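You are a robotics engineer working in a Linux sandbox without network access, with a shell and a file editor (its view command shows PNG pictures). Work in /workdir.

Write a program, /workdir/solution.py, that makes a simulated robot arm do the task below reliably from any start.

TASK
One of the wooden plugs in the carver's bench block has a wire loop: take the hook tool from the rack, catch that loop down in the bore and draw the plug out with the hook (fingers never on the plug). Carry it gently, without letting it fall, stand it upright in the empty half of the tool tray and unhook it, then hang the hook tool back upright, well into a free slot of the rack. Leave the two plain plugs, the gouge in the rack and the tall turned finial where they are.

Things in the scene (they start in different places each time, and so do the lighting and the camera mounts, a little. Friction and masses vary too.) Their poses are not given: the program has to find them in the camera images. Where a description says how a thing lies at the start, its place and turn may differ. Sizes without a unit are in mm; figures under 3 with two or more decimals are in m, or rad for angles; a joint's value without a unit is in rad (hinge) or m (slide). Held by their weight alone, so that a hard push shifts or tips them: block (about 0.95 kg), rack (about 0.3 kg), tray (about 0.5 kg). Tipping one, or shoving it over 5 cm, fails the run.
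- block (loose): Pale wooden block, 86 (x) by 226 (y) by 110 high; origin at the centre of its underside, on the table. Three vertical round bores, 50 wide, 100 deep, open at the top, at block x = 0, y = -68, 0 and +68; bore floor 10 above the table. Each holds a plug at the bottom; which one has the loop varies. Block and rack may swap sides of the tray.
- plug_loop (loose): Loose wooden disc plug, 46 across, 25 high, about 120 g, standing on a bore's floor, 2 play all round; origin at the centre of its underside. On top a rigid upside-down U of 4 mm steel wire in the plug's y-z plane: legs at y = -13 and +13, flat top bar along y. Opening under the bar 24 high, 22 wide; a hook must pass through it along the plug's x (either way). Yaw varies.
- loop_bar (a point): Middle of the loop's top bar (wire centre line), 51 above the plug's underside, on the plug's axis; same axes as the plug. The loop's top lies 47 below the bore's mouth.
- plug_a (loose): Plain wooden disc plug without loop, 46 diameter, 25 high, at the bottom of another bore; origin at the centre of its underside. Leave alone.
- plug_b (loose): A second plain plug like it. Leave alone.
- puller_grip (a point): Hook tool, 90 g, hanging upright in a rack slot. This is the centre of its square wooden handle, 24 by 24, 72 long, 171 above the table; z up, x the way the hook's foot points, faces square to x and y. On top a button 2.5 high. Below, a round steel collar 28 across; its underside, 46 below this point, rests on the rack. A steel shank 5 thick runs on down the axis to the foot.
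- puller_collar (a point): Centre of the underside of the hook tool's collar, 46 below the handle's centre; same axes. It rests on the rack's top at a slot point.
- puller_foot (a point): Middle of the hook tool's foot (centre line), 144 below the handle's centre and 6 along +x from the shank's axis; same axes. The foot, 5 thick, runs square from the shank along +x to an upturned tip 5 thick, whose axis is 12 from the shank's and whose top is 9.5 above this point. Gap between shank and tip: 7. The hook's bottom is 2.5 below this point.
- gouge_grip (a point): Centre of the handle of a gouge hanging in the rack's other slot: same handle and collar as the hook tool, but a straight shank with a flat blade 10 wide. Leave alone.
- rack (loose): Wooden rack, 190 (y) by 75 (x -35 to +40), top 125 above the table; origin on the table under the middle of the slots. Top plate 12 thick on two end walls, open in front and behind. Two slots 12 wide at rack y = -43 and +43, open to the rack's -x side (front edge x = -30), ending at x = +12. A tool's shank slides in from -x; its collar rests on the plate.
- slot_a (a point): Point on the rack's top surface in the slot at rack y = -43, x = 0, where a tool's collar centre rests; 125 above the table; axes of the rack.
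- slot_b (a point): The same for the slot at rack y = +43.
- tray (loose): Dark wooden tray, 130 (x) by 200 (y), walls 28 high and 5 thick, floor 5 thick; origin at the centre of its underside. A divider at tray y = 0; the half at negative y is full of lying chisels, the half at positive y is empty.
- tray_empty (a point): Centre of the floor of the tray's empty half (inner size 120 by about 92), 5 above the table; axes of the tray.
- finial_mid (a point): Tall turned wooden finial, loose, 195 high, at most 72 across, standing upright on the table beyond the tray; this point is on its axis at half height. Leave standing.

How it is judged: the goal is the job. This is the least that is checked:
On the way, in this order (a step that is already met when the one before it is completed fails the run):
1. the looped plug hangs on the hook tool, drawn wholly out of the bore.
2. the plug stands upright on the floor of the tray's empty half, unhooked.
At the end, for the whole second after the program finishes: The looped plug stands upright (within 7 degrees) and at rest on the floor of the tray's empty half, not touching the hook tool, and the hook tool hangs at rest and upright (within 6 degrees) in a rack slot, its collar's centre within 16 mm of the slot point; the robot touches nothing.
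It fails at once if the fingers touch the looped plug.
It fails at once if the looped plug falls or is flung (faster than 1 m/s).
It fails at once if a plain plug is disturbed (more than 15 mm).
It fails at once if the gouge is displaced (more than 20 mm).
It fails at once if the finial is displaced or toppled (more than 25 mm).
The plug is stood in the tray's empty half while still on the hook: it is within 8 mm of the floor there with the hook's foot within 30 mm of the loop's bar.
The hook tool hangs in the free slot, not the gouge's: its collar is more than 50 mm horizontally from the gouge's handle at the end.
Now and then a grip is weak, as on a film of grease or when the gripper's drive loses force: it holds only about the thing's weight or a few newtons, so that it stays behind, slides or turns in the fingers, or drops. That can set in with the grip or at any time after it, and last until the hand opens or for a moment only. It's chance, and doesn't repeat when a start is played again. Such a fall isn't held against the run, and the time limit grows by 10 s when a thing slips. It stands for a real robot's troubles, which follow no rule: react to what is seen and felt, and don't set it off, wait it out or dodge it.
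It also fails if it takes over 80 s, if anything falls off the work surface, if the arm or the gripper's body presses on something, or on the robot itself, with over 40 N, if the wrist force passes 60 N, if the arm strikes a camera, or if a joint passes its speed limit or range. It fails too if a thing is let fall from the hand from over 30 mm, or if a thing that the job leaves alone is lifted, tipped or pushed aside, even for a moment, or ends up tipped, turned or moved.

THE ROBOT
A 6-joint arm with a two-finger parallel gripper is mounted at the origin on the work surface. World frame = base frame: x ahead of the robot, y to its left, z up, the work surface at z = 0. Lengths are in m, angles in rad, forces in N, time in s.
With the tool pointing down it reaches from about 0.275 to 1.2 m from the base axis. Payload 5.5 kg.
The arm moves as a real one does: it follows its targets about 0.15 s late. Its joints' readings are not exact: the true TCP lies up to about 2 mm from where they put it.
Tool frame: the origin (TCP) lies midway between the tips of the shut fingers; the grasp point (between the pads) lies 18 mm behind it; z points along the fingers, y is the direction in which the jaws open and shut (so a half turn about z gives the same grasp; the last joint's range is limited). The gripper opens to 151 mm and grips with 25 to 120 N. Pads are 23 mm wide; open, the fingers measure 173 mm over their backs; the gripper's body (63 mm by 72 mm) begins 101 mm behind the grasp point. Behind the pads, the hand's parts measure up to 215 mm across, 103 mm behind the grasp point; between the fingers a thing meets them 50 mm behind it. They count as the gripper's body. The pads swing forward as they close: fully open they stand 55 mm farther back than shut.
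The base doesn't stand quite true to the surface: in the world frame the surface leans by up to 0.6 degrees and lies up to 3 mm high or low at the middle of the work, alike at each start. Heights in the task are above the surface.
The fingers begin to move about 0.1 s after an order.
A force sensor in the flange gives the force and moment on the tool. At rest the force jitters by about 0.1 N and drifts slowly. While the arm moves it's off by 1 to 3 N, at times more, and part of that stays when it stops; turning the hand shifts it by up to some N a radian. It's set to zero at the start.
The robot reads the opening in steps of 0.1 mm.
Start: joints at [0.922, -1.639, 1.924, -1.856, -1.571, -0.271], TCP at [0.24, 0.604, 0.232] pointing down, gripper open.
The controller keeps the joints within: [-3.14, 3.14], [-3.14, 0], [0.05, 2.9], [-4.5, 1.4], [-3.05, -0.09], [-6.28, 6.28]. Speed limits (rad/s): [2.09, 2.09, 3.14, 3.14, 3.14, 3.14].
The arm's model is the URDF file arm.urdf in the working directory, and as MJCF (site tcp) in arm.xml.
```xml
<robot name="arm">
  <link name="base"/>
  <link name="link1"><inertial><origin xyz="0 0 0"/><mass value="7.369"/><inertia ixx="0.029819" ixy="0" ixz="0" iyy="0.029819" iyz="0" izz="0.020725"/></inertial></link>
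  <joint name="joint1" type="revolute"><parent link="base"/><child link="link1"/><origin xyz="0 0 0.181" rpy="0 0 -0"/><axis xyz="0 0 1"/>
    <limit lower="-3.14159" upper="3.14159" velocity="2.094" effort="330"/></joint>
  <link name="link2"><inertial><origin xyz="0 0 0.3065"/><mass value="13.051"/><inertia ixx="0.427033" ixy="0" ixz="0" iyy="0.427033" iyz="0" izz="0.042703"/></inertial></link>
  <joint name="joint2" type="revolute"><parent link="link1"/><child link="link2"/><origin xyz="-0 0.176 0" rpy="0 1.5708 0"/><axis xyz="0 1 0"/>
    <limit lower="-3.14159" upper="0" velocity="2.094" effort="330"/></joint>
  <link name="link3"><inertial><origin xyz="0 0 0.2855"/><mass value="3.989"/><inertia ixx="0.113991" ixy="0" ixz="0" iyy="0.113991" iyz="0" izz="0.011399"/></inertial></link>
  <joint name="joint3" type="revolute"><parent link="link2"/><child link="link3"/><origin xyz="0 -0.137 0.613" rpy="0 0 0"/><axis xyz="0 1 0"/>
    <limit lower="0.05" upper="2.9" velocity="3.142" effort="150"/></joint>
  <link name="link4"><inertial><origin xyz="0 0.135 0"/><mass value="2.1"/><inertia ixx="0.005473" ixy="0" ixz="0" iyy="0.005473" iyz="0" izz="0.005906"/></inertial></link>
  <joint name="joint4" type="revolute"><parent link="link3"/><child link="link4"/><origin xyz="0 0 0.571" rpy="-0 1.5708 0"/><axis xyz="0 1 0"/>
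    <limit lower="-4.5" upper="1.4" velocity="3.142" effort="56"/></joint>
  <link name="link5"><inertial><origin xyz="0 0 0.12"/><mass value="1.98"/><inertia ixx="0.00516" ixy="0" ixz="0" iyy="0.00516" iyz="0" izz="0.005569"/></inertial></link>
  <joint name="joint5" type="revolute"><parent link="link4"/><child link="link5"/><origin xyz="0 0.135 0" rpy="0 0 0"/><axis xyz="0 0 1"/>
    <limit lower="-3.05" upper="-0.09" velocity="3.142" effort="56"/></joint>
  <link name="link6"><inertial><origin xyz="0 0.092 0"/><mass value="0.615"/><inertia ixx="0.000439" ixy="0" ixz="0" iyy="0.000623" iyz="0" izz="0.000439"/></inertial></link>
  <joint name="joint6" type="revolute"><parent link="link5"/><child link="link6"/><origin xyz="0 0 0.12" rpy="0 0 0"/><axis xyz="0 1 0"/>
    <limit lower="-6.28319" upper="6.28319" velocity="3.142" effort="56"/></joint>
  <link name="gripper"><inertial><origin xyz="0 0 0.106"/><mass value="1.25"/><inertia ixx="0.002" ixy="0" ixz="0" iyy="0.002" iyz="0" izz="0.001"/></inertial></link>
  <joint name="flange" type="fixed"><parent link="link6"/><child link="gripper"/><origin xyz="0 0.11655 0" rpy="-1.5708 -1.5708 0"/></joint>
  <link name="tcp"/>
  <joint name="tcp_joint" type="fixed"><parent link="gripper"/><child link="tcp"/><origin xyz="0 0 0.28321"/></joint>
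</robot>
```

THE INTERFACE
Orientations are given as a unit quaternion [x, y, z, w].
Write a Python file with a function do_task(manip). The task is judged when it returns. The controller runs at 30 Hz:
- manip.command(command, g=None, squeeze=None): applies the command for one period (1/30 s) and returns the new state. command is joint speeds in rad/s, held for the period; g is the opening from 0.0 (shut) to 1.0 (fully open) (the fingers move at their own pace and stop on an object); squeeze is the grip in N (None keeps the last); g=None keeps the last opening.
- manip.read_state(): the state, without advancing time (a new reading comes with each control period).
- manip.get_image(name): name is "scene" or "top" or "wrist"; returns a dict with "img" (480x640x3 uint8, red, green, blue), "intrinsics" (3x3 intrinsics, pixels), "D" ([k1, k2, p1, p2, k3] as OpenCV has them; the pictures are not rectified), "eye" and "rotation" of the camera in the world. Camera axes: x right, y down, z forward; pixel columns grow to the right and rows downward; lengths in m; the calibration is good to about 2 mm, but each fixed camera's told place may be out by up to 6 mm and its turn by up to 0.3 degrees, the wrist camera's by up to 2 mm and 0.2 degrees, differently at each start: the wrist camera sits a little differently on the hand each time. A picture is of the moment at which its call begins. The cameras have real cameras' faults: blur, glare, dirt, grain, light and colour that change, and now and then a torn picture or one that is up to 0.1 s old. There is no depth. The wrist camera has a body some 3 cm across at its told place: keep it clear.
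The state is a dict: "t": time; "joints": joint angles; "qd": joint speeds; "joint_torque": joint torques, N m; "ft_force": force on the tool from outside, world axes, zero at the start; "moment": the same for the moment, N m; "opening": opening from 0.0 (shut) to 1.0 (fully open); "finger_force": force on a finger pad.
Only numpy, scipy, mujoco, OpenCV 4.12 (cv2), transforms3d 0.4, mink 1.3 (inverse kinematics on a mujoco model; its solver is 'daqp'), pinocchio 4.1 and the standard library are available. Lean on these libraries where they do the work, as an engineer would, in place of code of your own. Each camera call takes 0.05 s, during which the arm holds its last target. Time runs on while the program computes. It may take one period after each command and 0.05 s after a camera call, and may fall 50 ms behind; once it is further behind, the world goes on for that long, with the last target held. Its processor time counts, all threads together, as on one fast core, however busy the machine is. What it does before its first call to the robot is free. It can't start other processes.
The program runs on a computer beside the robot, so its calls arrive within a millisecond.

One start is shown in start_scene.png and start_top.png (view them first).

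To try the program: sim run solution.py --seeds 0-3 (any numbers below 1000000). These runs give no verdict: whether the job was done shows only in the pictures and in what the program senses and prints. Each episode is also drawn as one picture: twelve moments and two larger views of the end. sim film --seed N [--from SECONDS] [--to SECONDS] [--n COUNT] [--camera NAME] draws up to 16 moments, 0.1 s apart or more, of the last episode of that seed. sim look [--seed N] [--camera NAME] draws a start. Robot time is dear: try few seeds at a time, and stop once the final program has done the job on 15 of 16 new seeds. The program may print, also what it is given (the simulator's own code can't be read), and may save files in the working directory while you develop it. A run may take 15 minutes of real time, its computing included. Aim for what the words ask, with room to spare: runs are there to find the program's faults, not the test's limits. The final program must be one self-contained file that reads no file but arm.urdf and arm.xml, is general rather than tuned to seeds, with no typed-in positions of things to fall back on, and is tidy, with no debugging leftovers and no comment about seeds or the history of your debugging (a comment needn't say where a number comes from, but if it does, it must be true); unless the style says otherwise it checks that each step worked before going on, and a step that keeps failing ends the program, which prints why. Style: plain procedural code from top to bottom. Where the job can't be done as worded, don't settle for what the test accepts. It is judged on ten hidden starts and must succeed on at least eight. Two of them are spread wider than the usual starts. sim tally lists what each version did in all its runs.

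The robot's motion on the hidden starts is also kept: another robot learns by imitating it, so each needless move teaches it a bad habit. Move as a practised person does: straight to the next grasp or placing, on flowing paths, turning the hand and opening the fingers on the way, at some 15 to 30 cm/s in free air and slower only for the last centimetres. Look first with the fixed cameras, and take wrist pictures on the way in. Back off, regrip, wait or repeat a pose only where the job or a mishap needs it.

View /workdir/start_scene.png

View /workdir/start_top.png

```bash
cd /workdir; ls -la; cat arm.xml; sim --help; nproc; python3 -V
```

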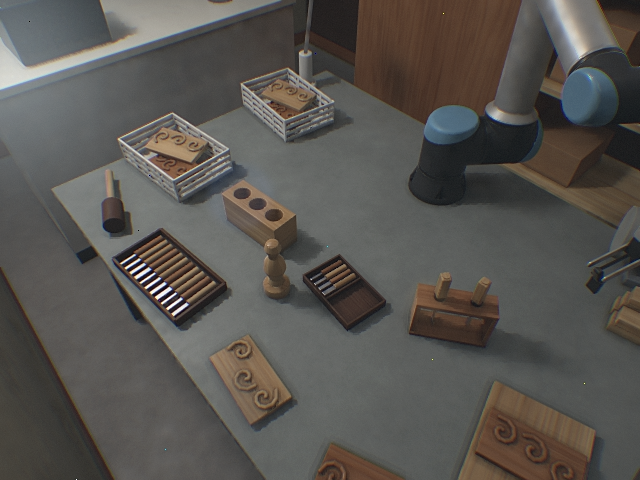

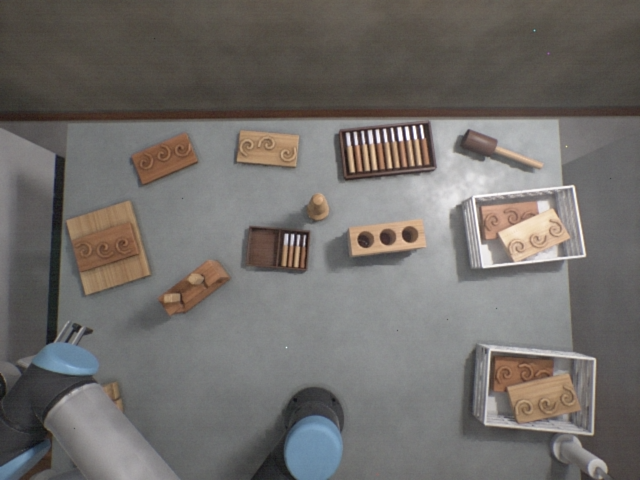

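```text
total 816
drwxr-xr-x  3 agent agent   4096 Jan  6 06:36 .
drwxr-xr-x 23 root  root    4096 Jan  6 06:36 ..
-rw-r--r--  1 agent agent   2863 Jan  1  1970 arm.urdf
-rw-r--r--  1 agent agent   1917 Jan  1  1970 arm.xml
drwxr-xr-x  2 agent agent   4096 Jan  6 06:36 pics
-rw-r--r--  1 agent agent 431014 Jan  1  1970 start_scene.png
-rw-r--r--  1 agent agent 376887 Jan  1  1970 start_top.png
<mujoco model="arm">
  <compiler angle="radian" eulerseq="XYZ"/>
  <worldbody>
    <body name="link1" pos="0 0 0.181" euler="0 0 -0">
      <joint name="joint1" axis="0 0 1" range="-3.14159 3.14159" armature="7.42"/>
      <inertial pos="0 0 0" mass="7.369" fullinertia="0.029819 0.029819 0.020725 0 0 0"/>
      <body name="link2" pos="-0 0.176 0" euler="0 1.5708 0">
        <joint name="joint2" axis="0 1 0" range="-3.14159 0" armature="7.43"/>
        <inertial pos="0 0 0.3065" mass="13.051" fullinertia="0.427033 0.427033 0.042703 0 0 0"/>
        <body name="link3" pos="0 -0.137 0.613" euler="0 0 0">
          <joint name="joint3" axis="0 1 0" range="0.05 2.9" armature="2.79"/>
          <inertial pos="0 0 0.2855" mass="3.989" fullinertia="0.113991 0.113991 0.011399 0 0 0"/>
          <body name="link4" pos="0 0 0.571" euler="-0 1.5708 0">
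            <joint name="joint4" axis="0 1 0" range="-4.5 1.4" armature="0.85"/>
            <inertial pos="0 0.135 0" mass="2.1" fullinertia="0.005473 0.005473 0.005906 0 0 0"/>
            <body name="link5" pos="0 0.135 0" euler="0 0 0">
              <joint name="joint5" axis="0 0 1" range="-3.05 -0.09" armature="0.842"/>
              <inertial pos="0 0 0.12" mass="1.98" fullinertia="0.00516 0.00516 0.005569 0 0 0"/>
              <body name="link6" pos="0 0 0.12" euler="0 0 0">
                <joint name="joint6" axis="0 1 0" range="-6.28319 6.28319" armature="0.833"/>
                <inertial pos="0 0.092 0" mass="0.615" fullinertia="0.000439 0.000623 0.000439 0 0 0"/>
                <body name="gripper" pos="0 0.11655 0" euler="-1.5708 -1.5708 0">
                  <inertial pos="0 0 0.106" mass="1.25" diaginertia="0.002 0.002 0.001"/>
                  <site name="tcp" pos="0 0 0.28321"/>
                </body>
              </body>
            </body>
          </body>
        </body>
      </body>
    </body>
  </worldbody>
</mujoco>usage: sim [-h] {run,look,film,tally} ...

positional arguments:
  {run,look,film,tally}

options:
  -h, --help            show this help message and exit
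4
Python 3.13.15
```

```bash
cd /workdir; sim run --help; sim look --help; sim film --help; sim tally --help; ls pics; for s in 0 1 2 3; do sim look --seed $s; done; ls pics
```

```text
usage: sim run [-h] [--seeds SEEDS] [--film] program

positional arguments:
  program

options:
  -h, --help     show this help message and exit
  --seeds SEEDS
  --film
usage: sim look [-h] [--seed SEED] [--camera CAMERA]

options:
  -h, --help       show this help message and exit
  --seed SEED
  --camera CAMERA
usage: sim film [-h] [--seed SEED] [--from START] [--to STOP] [--n N]
                [--camera CAMERA]

options:
  -h, --help       show this help message and exit
  --seed SEED
  --from START
  --to STOP
  --n N
  --camera CAMERA
usage: sim tally [-h] [program]

positional arguments:
  program

options:
  -h, --help  show this help message and exit
picture: /workdir/pics/look_1.png
picture: /workdir/pics/look_2.png
picture: /workdir/pics/look_3.png
picture: /workdir/pics/look_4.png
look_1.png
look_2.png
look_3.png
look_4.png
```

View /workdir/pics/look_1.png

View /workdir/pics/look_2.png

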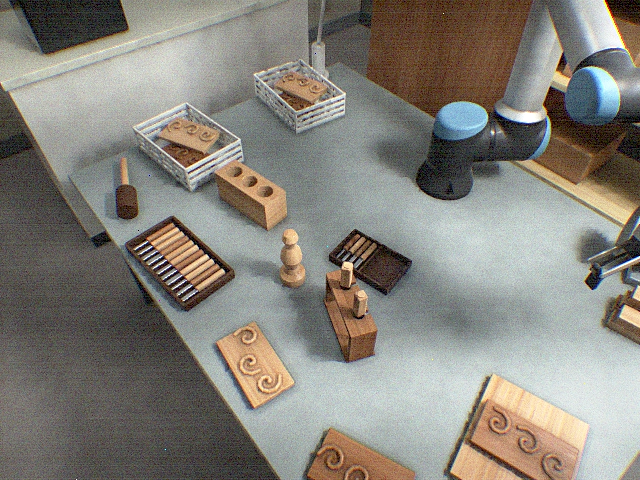

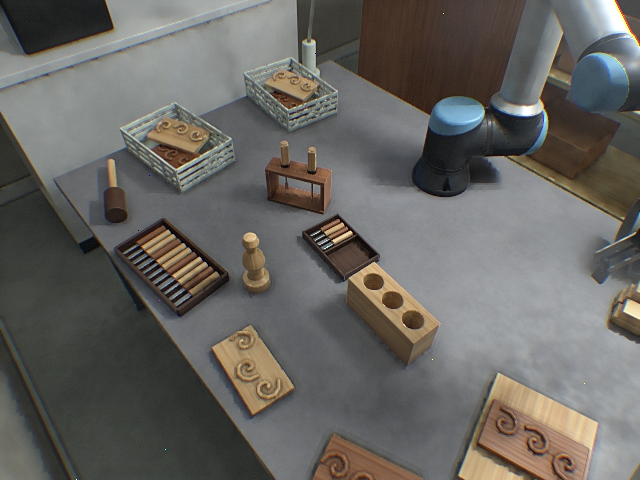

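```bash
cd /workdir; mkdir -p dev data; cat > dev/cap.py <<'E'
import numpy as np, pickle, os, time
def do_task(manip):
    s=manip.read_state(); print(s)
    out={'state':s}
    for n in ['scene','top','wrist']:
        out[n]=[manip.get_image(n) for _ in range(3)]
        d=out[n][0]
        print(n,{k:np.round(v,4).tolist() for k,v in d.items() if k!='img'})
    k=len([f for f in os.listdir('/workdir/data') if f.startswith('cap')])
    pickle.dump(out,open('/workdir/data/cap_%02d_%d.pkl'%(k,os.getpid()),'wb'))
E
time sim run dev/cap.py --seeds 0-1; ls data pics
```

```text
seed 0: ran (1.75 s)
  peaks (forces smoothed over 0.04 s; joint_speed as a share of its limit): {'wrist_N': 0.03, 'joint_speed': 0.0}
  printed:
    {'t': 0.0, 'joints': array([ 0.92199542, -1.6387023 ,  1.92420869, -1.85629815, -1.57079941,
           -0.27101213]), 'qd': array([ 8.20677800e-04, -4.54411545e-04, -1.30645861e-03, -1.11403842e-03,
           -1.26982003e-03, -3.20219250e-05]), 'joint_torque': array([-2.17056125e-01, -4.01285609e+01, -4.72607774e+01, -4.55369159e+00,
           -5.81414969e-03,  5.16826083e-03]), 'ft_force': array([0., 0., 0.]), 'moment': array([-5.64104985e-05, -7.93713736e-04,  4.80125693e-04]), 'finger_force': 0.0, 'opening': 1.0}
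    scene {'intrinsics': [[459.1333, 0.0, 319.5], [0.0, 459.1333, 239.5], [0.0, 0.0, 1.0]], 'D': [-0.0, 0.0, 0.0, 0.0, 0.0], 'eye': [1.0877, 0.6438, 1.0495], 'rotation': [0.3151, 0.8806, -0.3312, -0.1243]}
    top {'intrinsics': [[388.57, 0.0, 314.81], [0.0, 388.52, 244.15], [0.0, 0.0, 1.0]], 'D': [-0.0498, 0.0519, -0.0003, 0.0008, -0.0152], 'eye': [0.434, 0.001, 1.263], 'rotation': [-0.7034, 0.7084, -0.0432, 0.0404]}
    wrist {'intrinsics': [[435.43, 0.0, 311.25], [0.0, 434.31, 242.26], [0.0, 0.0, 1.0]], 'D': [-0.0527, 0.0588, 0.0007, 0.0004, -0.0192], 'eye': [0.259, 0.6866, 0.4565], 'rotation': [0.97, -0.1858, -0.0294, 0.1538]}
seed 1: ran (1.75 s)
  peaks (forces smoothed over 0.04 s; joint_speed as a share of its limit): {'wrist_N': 0.03, 'joint_speed': 0.0}
  printed:
    {'t': 0.0, 'joints': array([ 0.92200099, -1.63869719,  1.92420092, -1.8563037 , -1.57079784,
           -0.2709974 ]), 'qd': array([-0.0002505 ,  0.0003007 , -0.00107799, -0.00053382,  0.00171095,
            0.00131956]), 'joint_torque': array([-2.14236806e-01, -4.01456093e+01, -4.72543427e+01, -4.55176084e+00,
            8.55246842e-03,  1.20748194e-02]), 'ft_force': array([0., 0., 0.]), 'moment': array([0.00919959, 0.00613271, 0.00346651]), 'finger_force': 0.0, 'opening': 1.0}
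    scene {'intrinsics': [[459.1333, 0.0, 319.5], [0.0, 459.1333, 239.5], [0.0, 0.0, 1.0]], 'D': [-0.0, 0.0, 0.0, 0.0, 0.0], 'eye': [1.0904, 0.6223, 1.0112], 'rotation': [0.3268, 0.8759, -0.3311, -0.1279]}
    top {'intrinsics': [[388.57, 0.0, 314.81], [0.0, 388.52, 244.15], [0.0, 0.0, 1.0]], 'D': [-0.0498, 0.0519, -0.0003, 0.0008, -0.0152], 'eye': [0.4166, 0.0116, 1.2841], 'rotation': [-0.6985, 0.7127, -0.0448, 0.0452]}
    wrist {'intrinsics': [[435.43, 0.0, 311.25], [0.0, 434.31, 242.26], [0.0, 0.0, 1.0]], 'D': [-0.0527, 0.0588, 0.0007, 0.0004, -0.0192], 'eye': [0.259, 0.6866, 0.4565], 'rotation': [0.97, -0.1858, -0.0294, 0.1538]}
2 run
data:
cap_00_1177.pkl
cap_01_1175.pkl

pics:
look_1.png
look_2.png
look_3.png
look_4.png

real	0m11.359s
user	0m0.026s
sys	0m0.013s
```

```bash
cd /workdir; sed -i 's/^    s=manip.read_state(); print(s)/    s=manip.read_state()/; /print(n,/d' dev/cap.py; rm data/*; 
cat > dev/cap.py <<'E'
import numpy as np, pickle, os, time
def do_task(manip):
    s=manip.read_state()
    out={'state':s}
    for n in ['scene','top','wrist']:
        out[n]=[manip.get_image(n) for _ in range(2)]
    tag='%d'%(abs(out['scene'][0]['eye'][0])*1e7)
    print(tag)
    pickle.dump(out,open('/workdir/data/cap_%s.pkl'%tag,'wb'))
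E
sim run dev/cap.py --seeds 0-15 > data/caplog.txt; python3 - <<'E'
import re,os
t=open('/workdir/data/caplog.txt').read()
for s,tag in re.findall(r'seed (\d+):.*?printed:\s+(\d+)',t,re.S):
    os.rename(f'/workdir/data/cap_{tag}.pkl',f'/workdir/data/s{s}.pkl')
import pickle,cv2,numpy as np
for cam in ['top','scene']:
  for k in range(2):
    ims=[]
    for s in range(8*k,8*k+8):
        im=pickle.load(open(f'/workdir/data/s{s}.pkl','rb'))[cam][0]['img'][:,:,::-1]
        im=im[100:380,100:520] if cam=='top' else im[120:400,130:550]
        im=cv2.resize(im,None,fx=1.2,fy=1.2); cv2.putText(im,str(s),(5,20),0,0.7,(0,255,255),2)
        ims.append(im)
    ims.append(ims[0]*0)
    cv2.imwrite(f'/workdir/pics/m_{cam}{k}.png',np.vstack([np.hstack(ims[i:i+3]) for i in (0,3,6)]))
cv2.imwrite('/workdir/pics/w.png',pickle.load(open(f'/workdir/data/s0.pkl','rb'))['wrist'][0]['img'][:,:,::-1])
E
ls data
```

View /workdir/pics/m_top0.png

View /workdir/pics/m_top1.png

View /workdir/pics/m_scene0.png

View /workdir/pics/w.png

```text
caplog.txt
s0.pkl
s1.pkl
s10.pkl
s11.pkl
s12.pkl
s13.pkl
s14.pkl
s15.pkl
s2.pkl
s3.pkl
s4.pkl
s5.pkl
s6.pkl
s7.pkl
s8.pkl
s9.pkl
```

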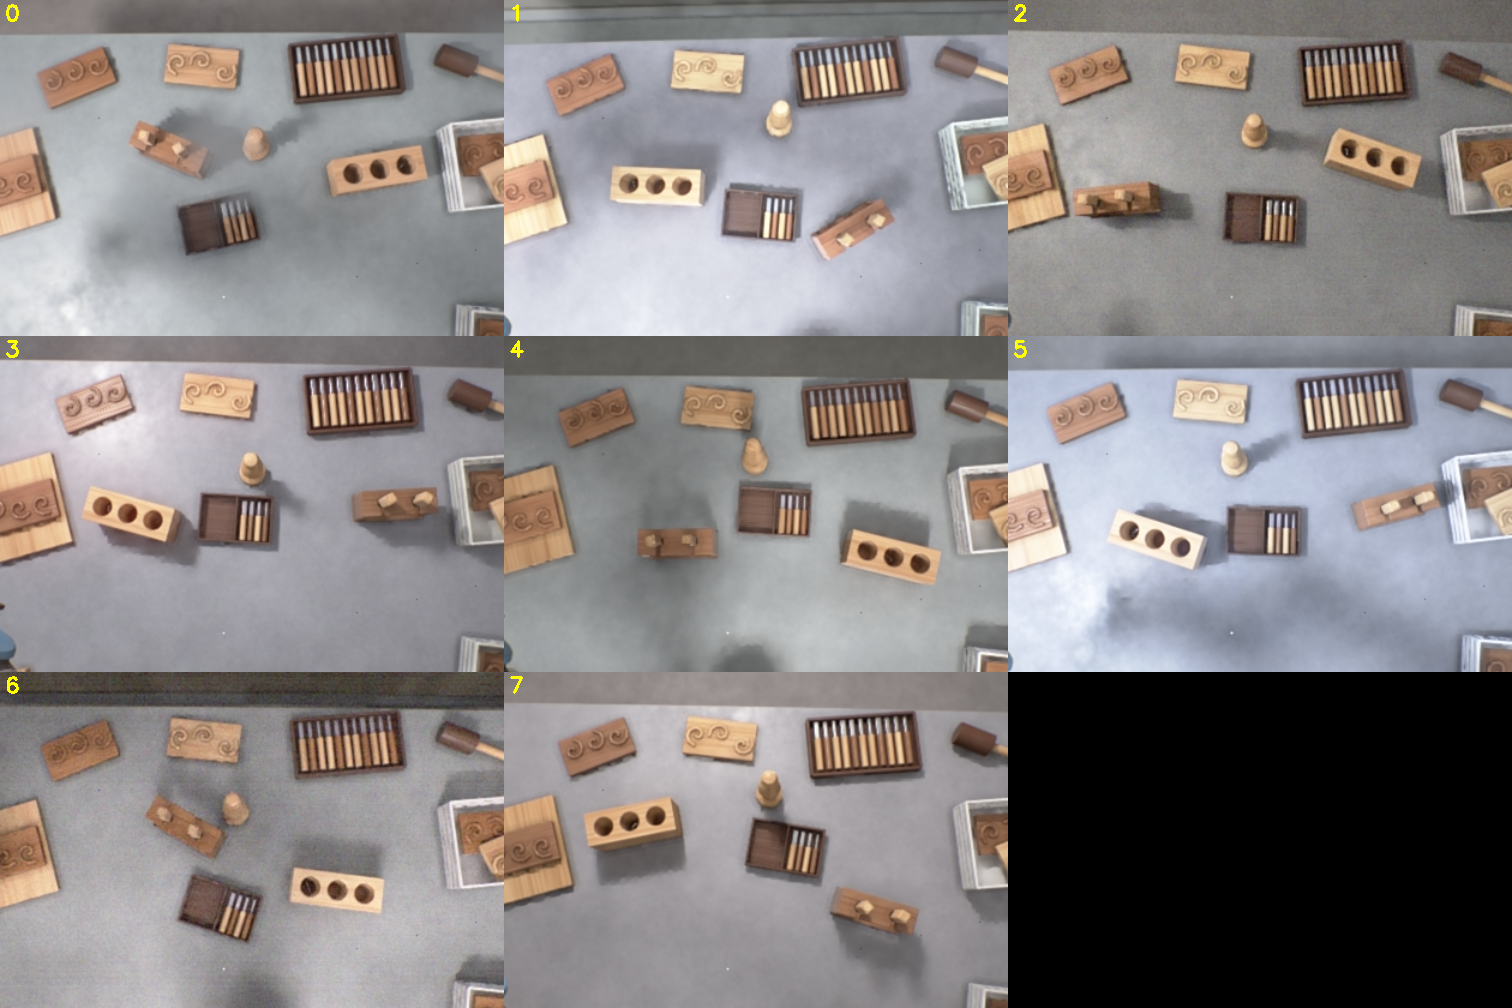

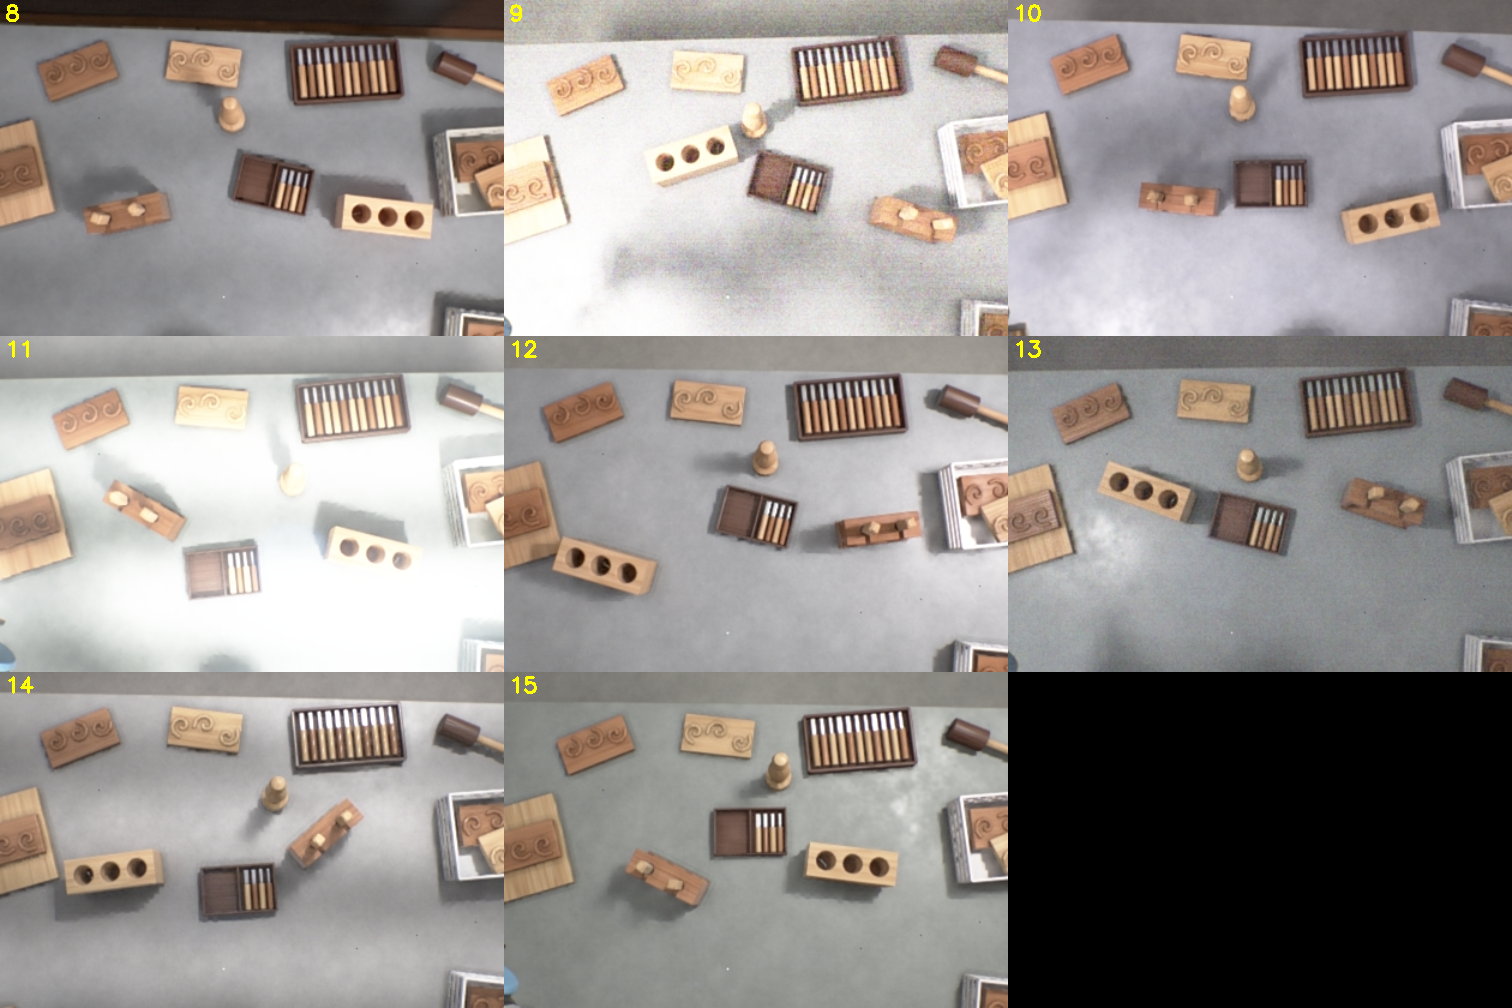

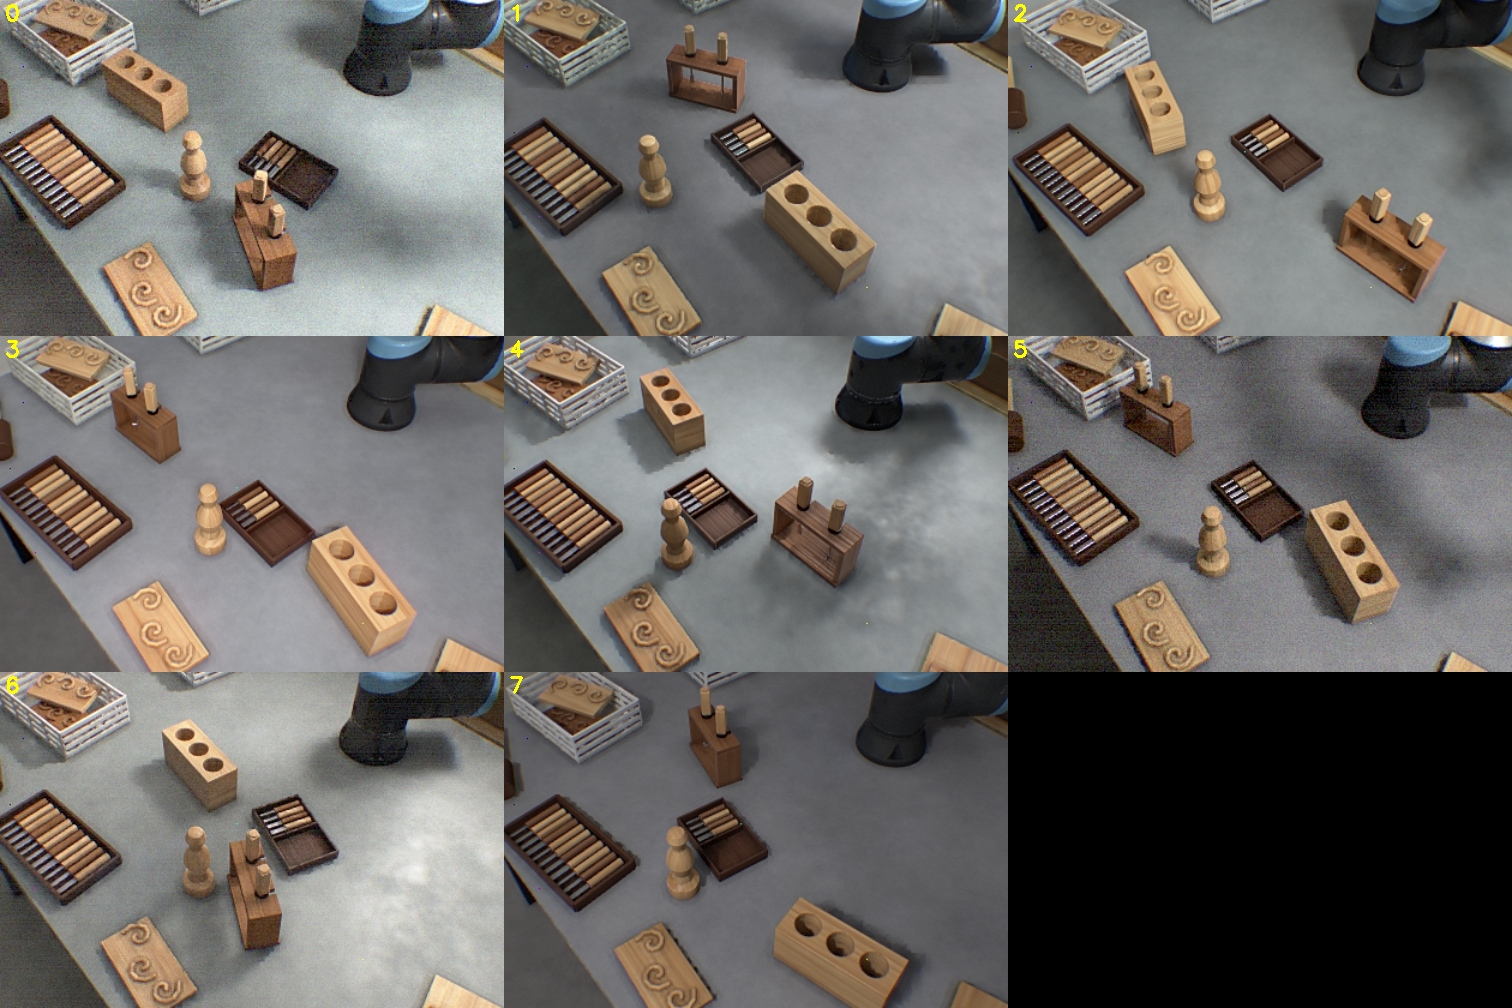

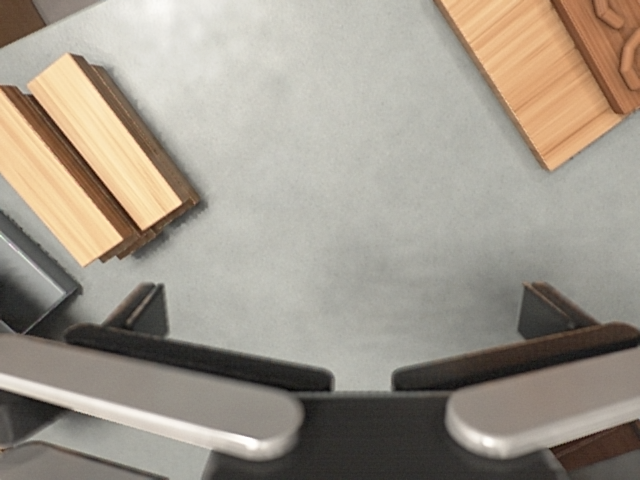

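```bash
cd /workdir; cat > dev/v0.py <<'E'
import numpy as np, cv2, pickle, time
from scipy.spatial.transform import Rotation
cv2.setNumThreads(1)
def make_view(shot):
    K=np.array(shot['intrinsics'],float)
    img=cv2.undistort(shot['img'],K,np.array(shot['D'],float))
    R=Rotation.from_quat(shot['rotation']).as_matrix(); eye=np.array(shot['eye'],float)
    return dict(img=img,eye=eye,R=R,K=K,P=K@np.c_[R.T,-R.T@eye])
def project(v,p):
    h=p@v['P'][:,:3].T+v['P'][:,3]
    return h[...,:2]/h[...,2:]
def plan(v,z,x0,y0,step,nx,ny):
    H=v['P']@np.array([[step,0,x0],[0,step,y0],[0,0,z],[0,0,1.]])
    return cv2.warpPerspective(v['img'],H,(nx,ny),flags=cv2.INTER_LINEAR|cv2.WARP_INVERSE_MAP,borderMode=cv2.BORDER_REPLICATE)
if __name__=='__main__':
    import mujoco
    m=mujoco.MjModel.from_xml_path('arm.xml');d=mujoco.MjData(m)
    o=pickle.load(open('data/s0.pkl','rb'))
    d.qpos[:]=o['state']['joints'];mujoco.mj_kinematics(m,d)
    R=d.site_xmat[0].reshape(3,3);p=d.site_xpos[0]
    v=make_view(o['wrist'][0]);print(R.round(3),p);print(R.T@(v['eye']-p),(R.T@v['R']).round(4))
    ims=[]
    for s in [0,1,2,4,9,12]:
        o=pickle.load(open(f'data/s{s}.pkl','rb'))
        im=o['scene'][0]['img'][130:370,200:520,::-1]
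        ims.append(cv2.resize(im,None,fx=2,fy=2,interpolation=cv2.INTER_CUBIC))
    cv2.imwrite('pics/t.png',np.vstack([np.hstack(ims[:3]),np.hstack(ims[3:])]))
E
python3 dev/v0.py
```

View /workdir/pics/t.png

```text
[[ 0.369  0.929 -0.   ]
 [ 0.929 -0.369 -0.   ]
 [-0.     0.    -1.   ]] [0.23978004 0.60416695 0.23200554]
[ 0.08371617 -0.01258134 -0.22446225] [[-7.000e-04 -9.510e-01 -3.093e-01]
 [ 1.000e+00 -7.000e-04 -1.000e-04]
 [-1.000e-04 -3.093e-01  9.510e-01]]
```

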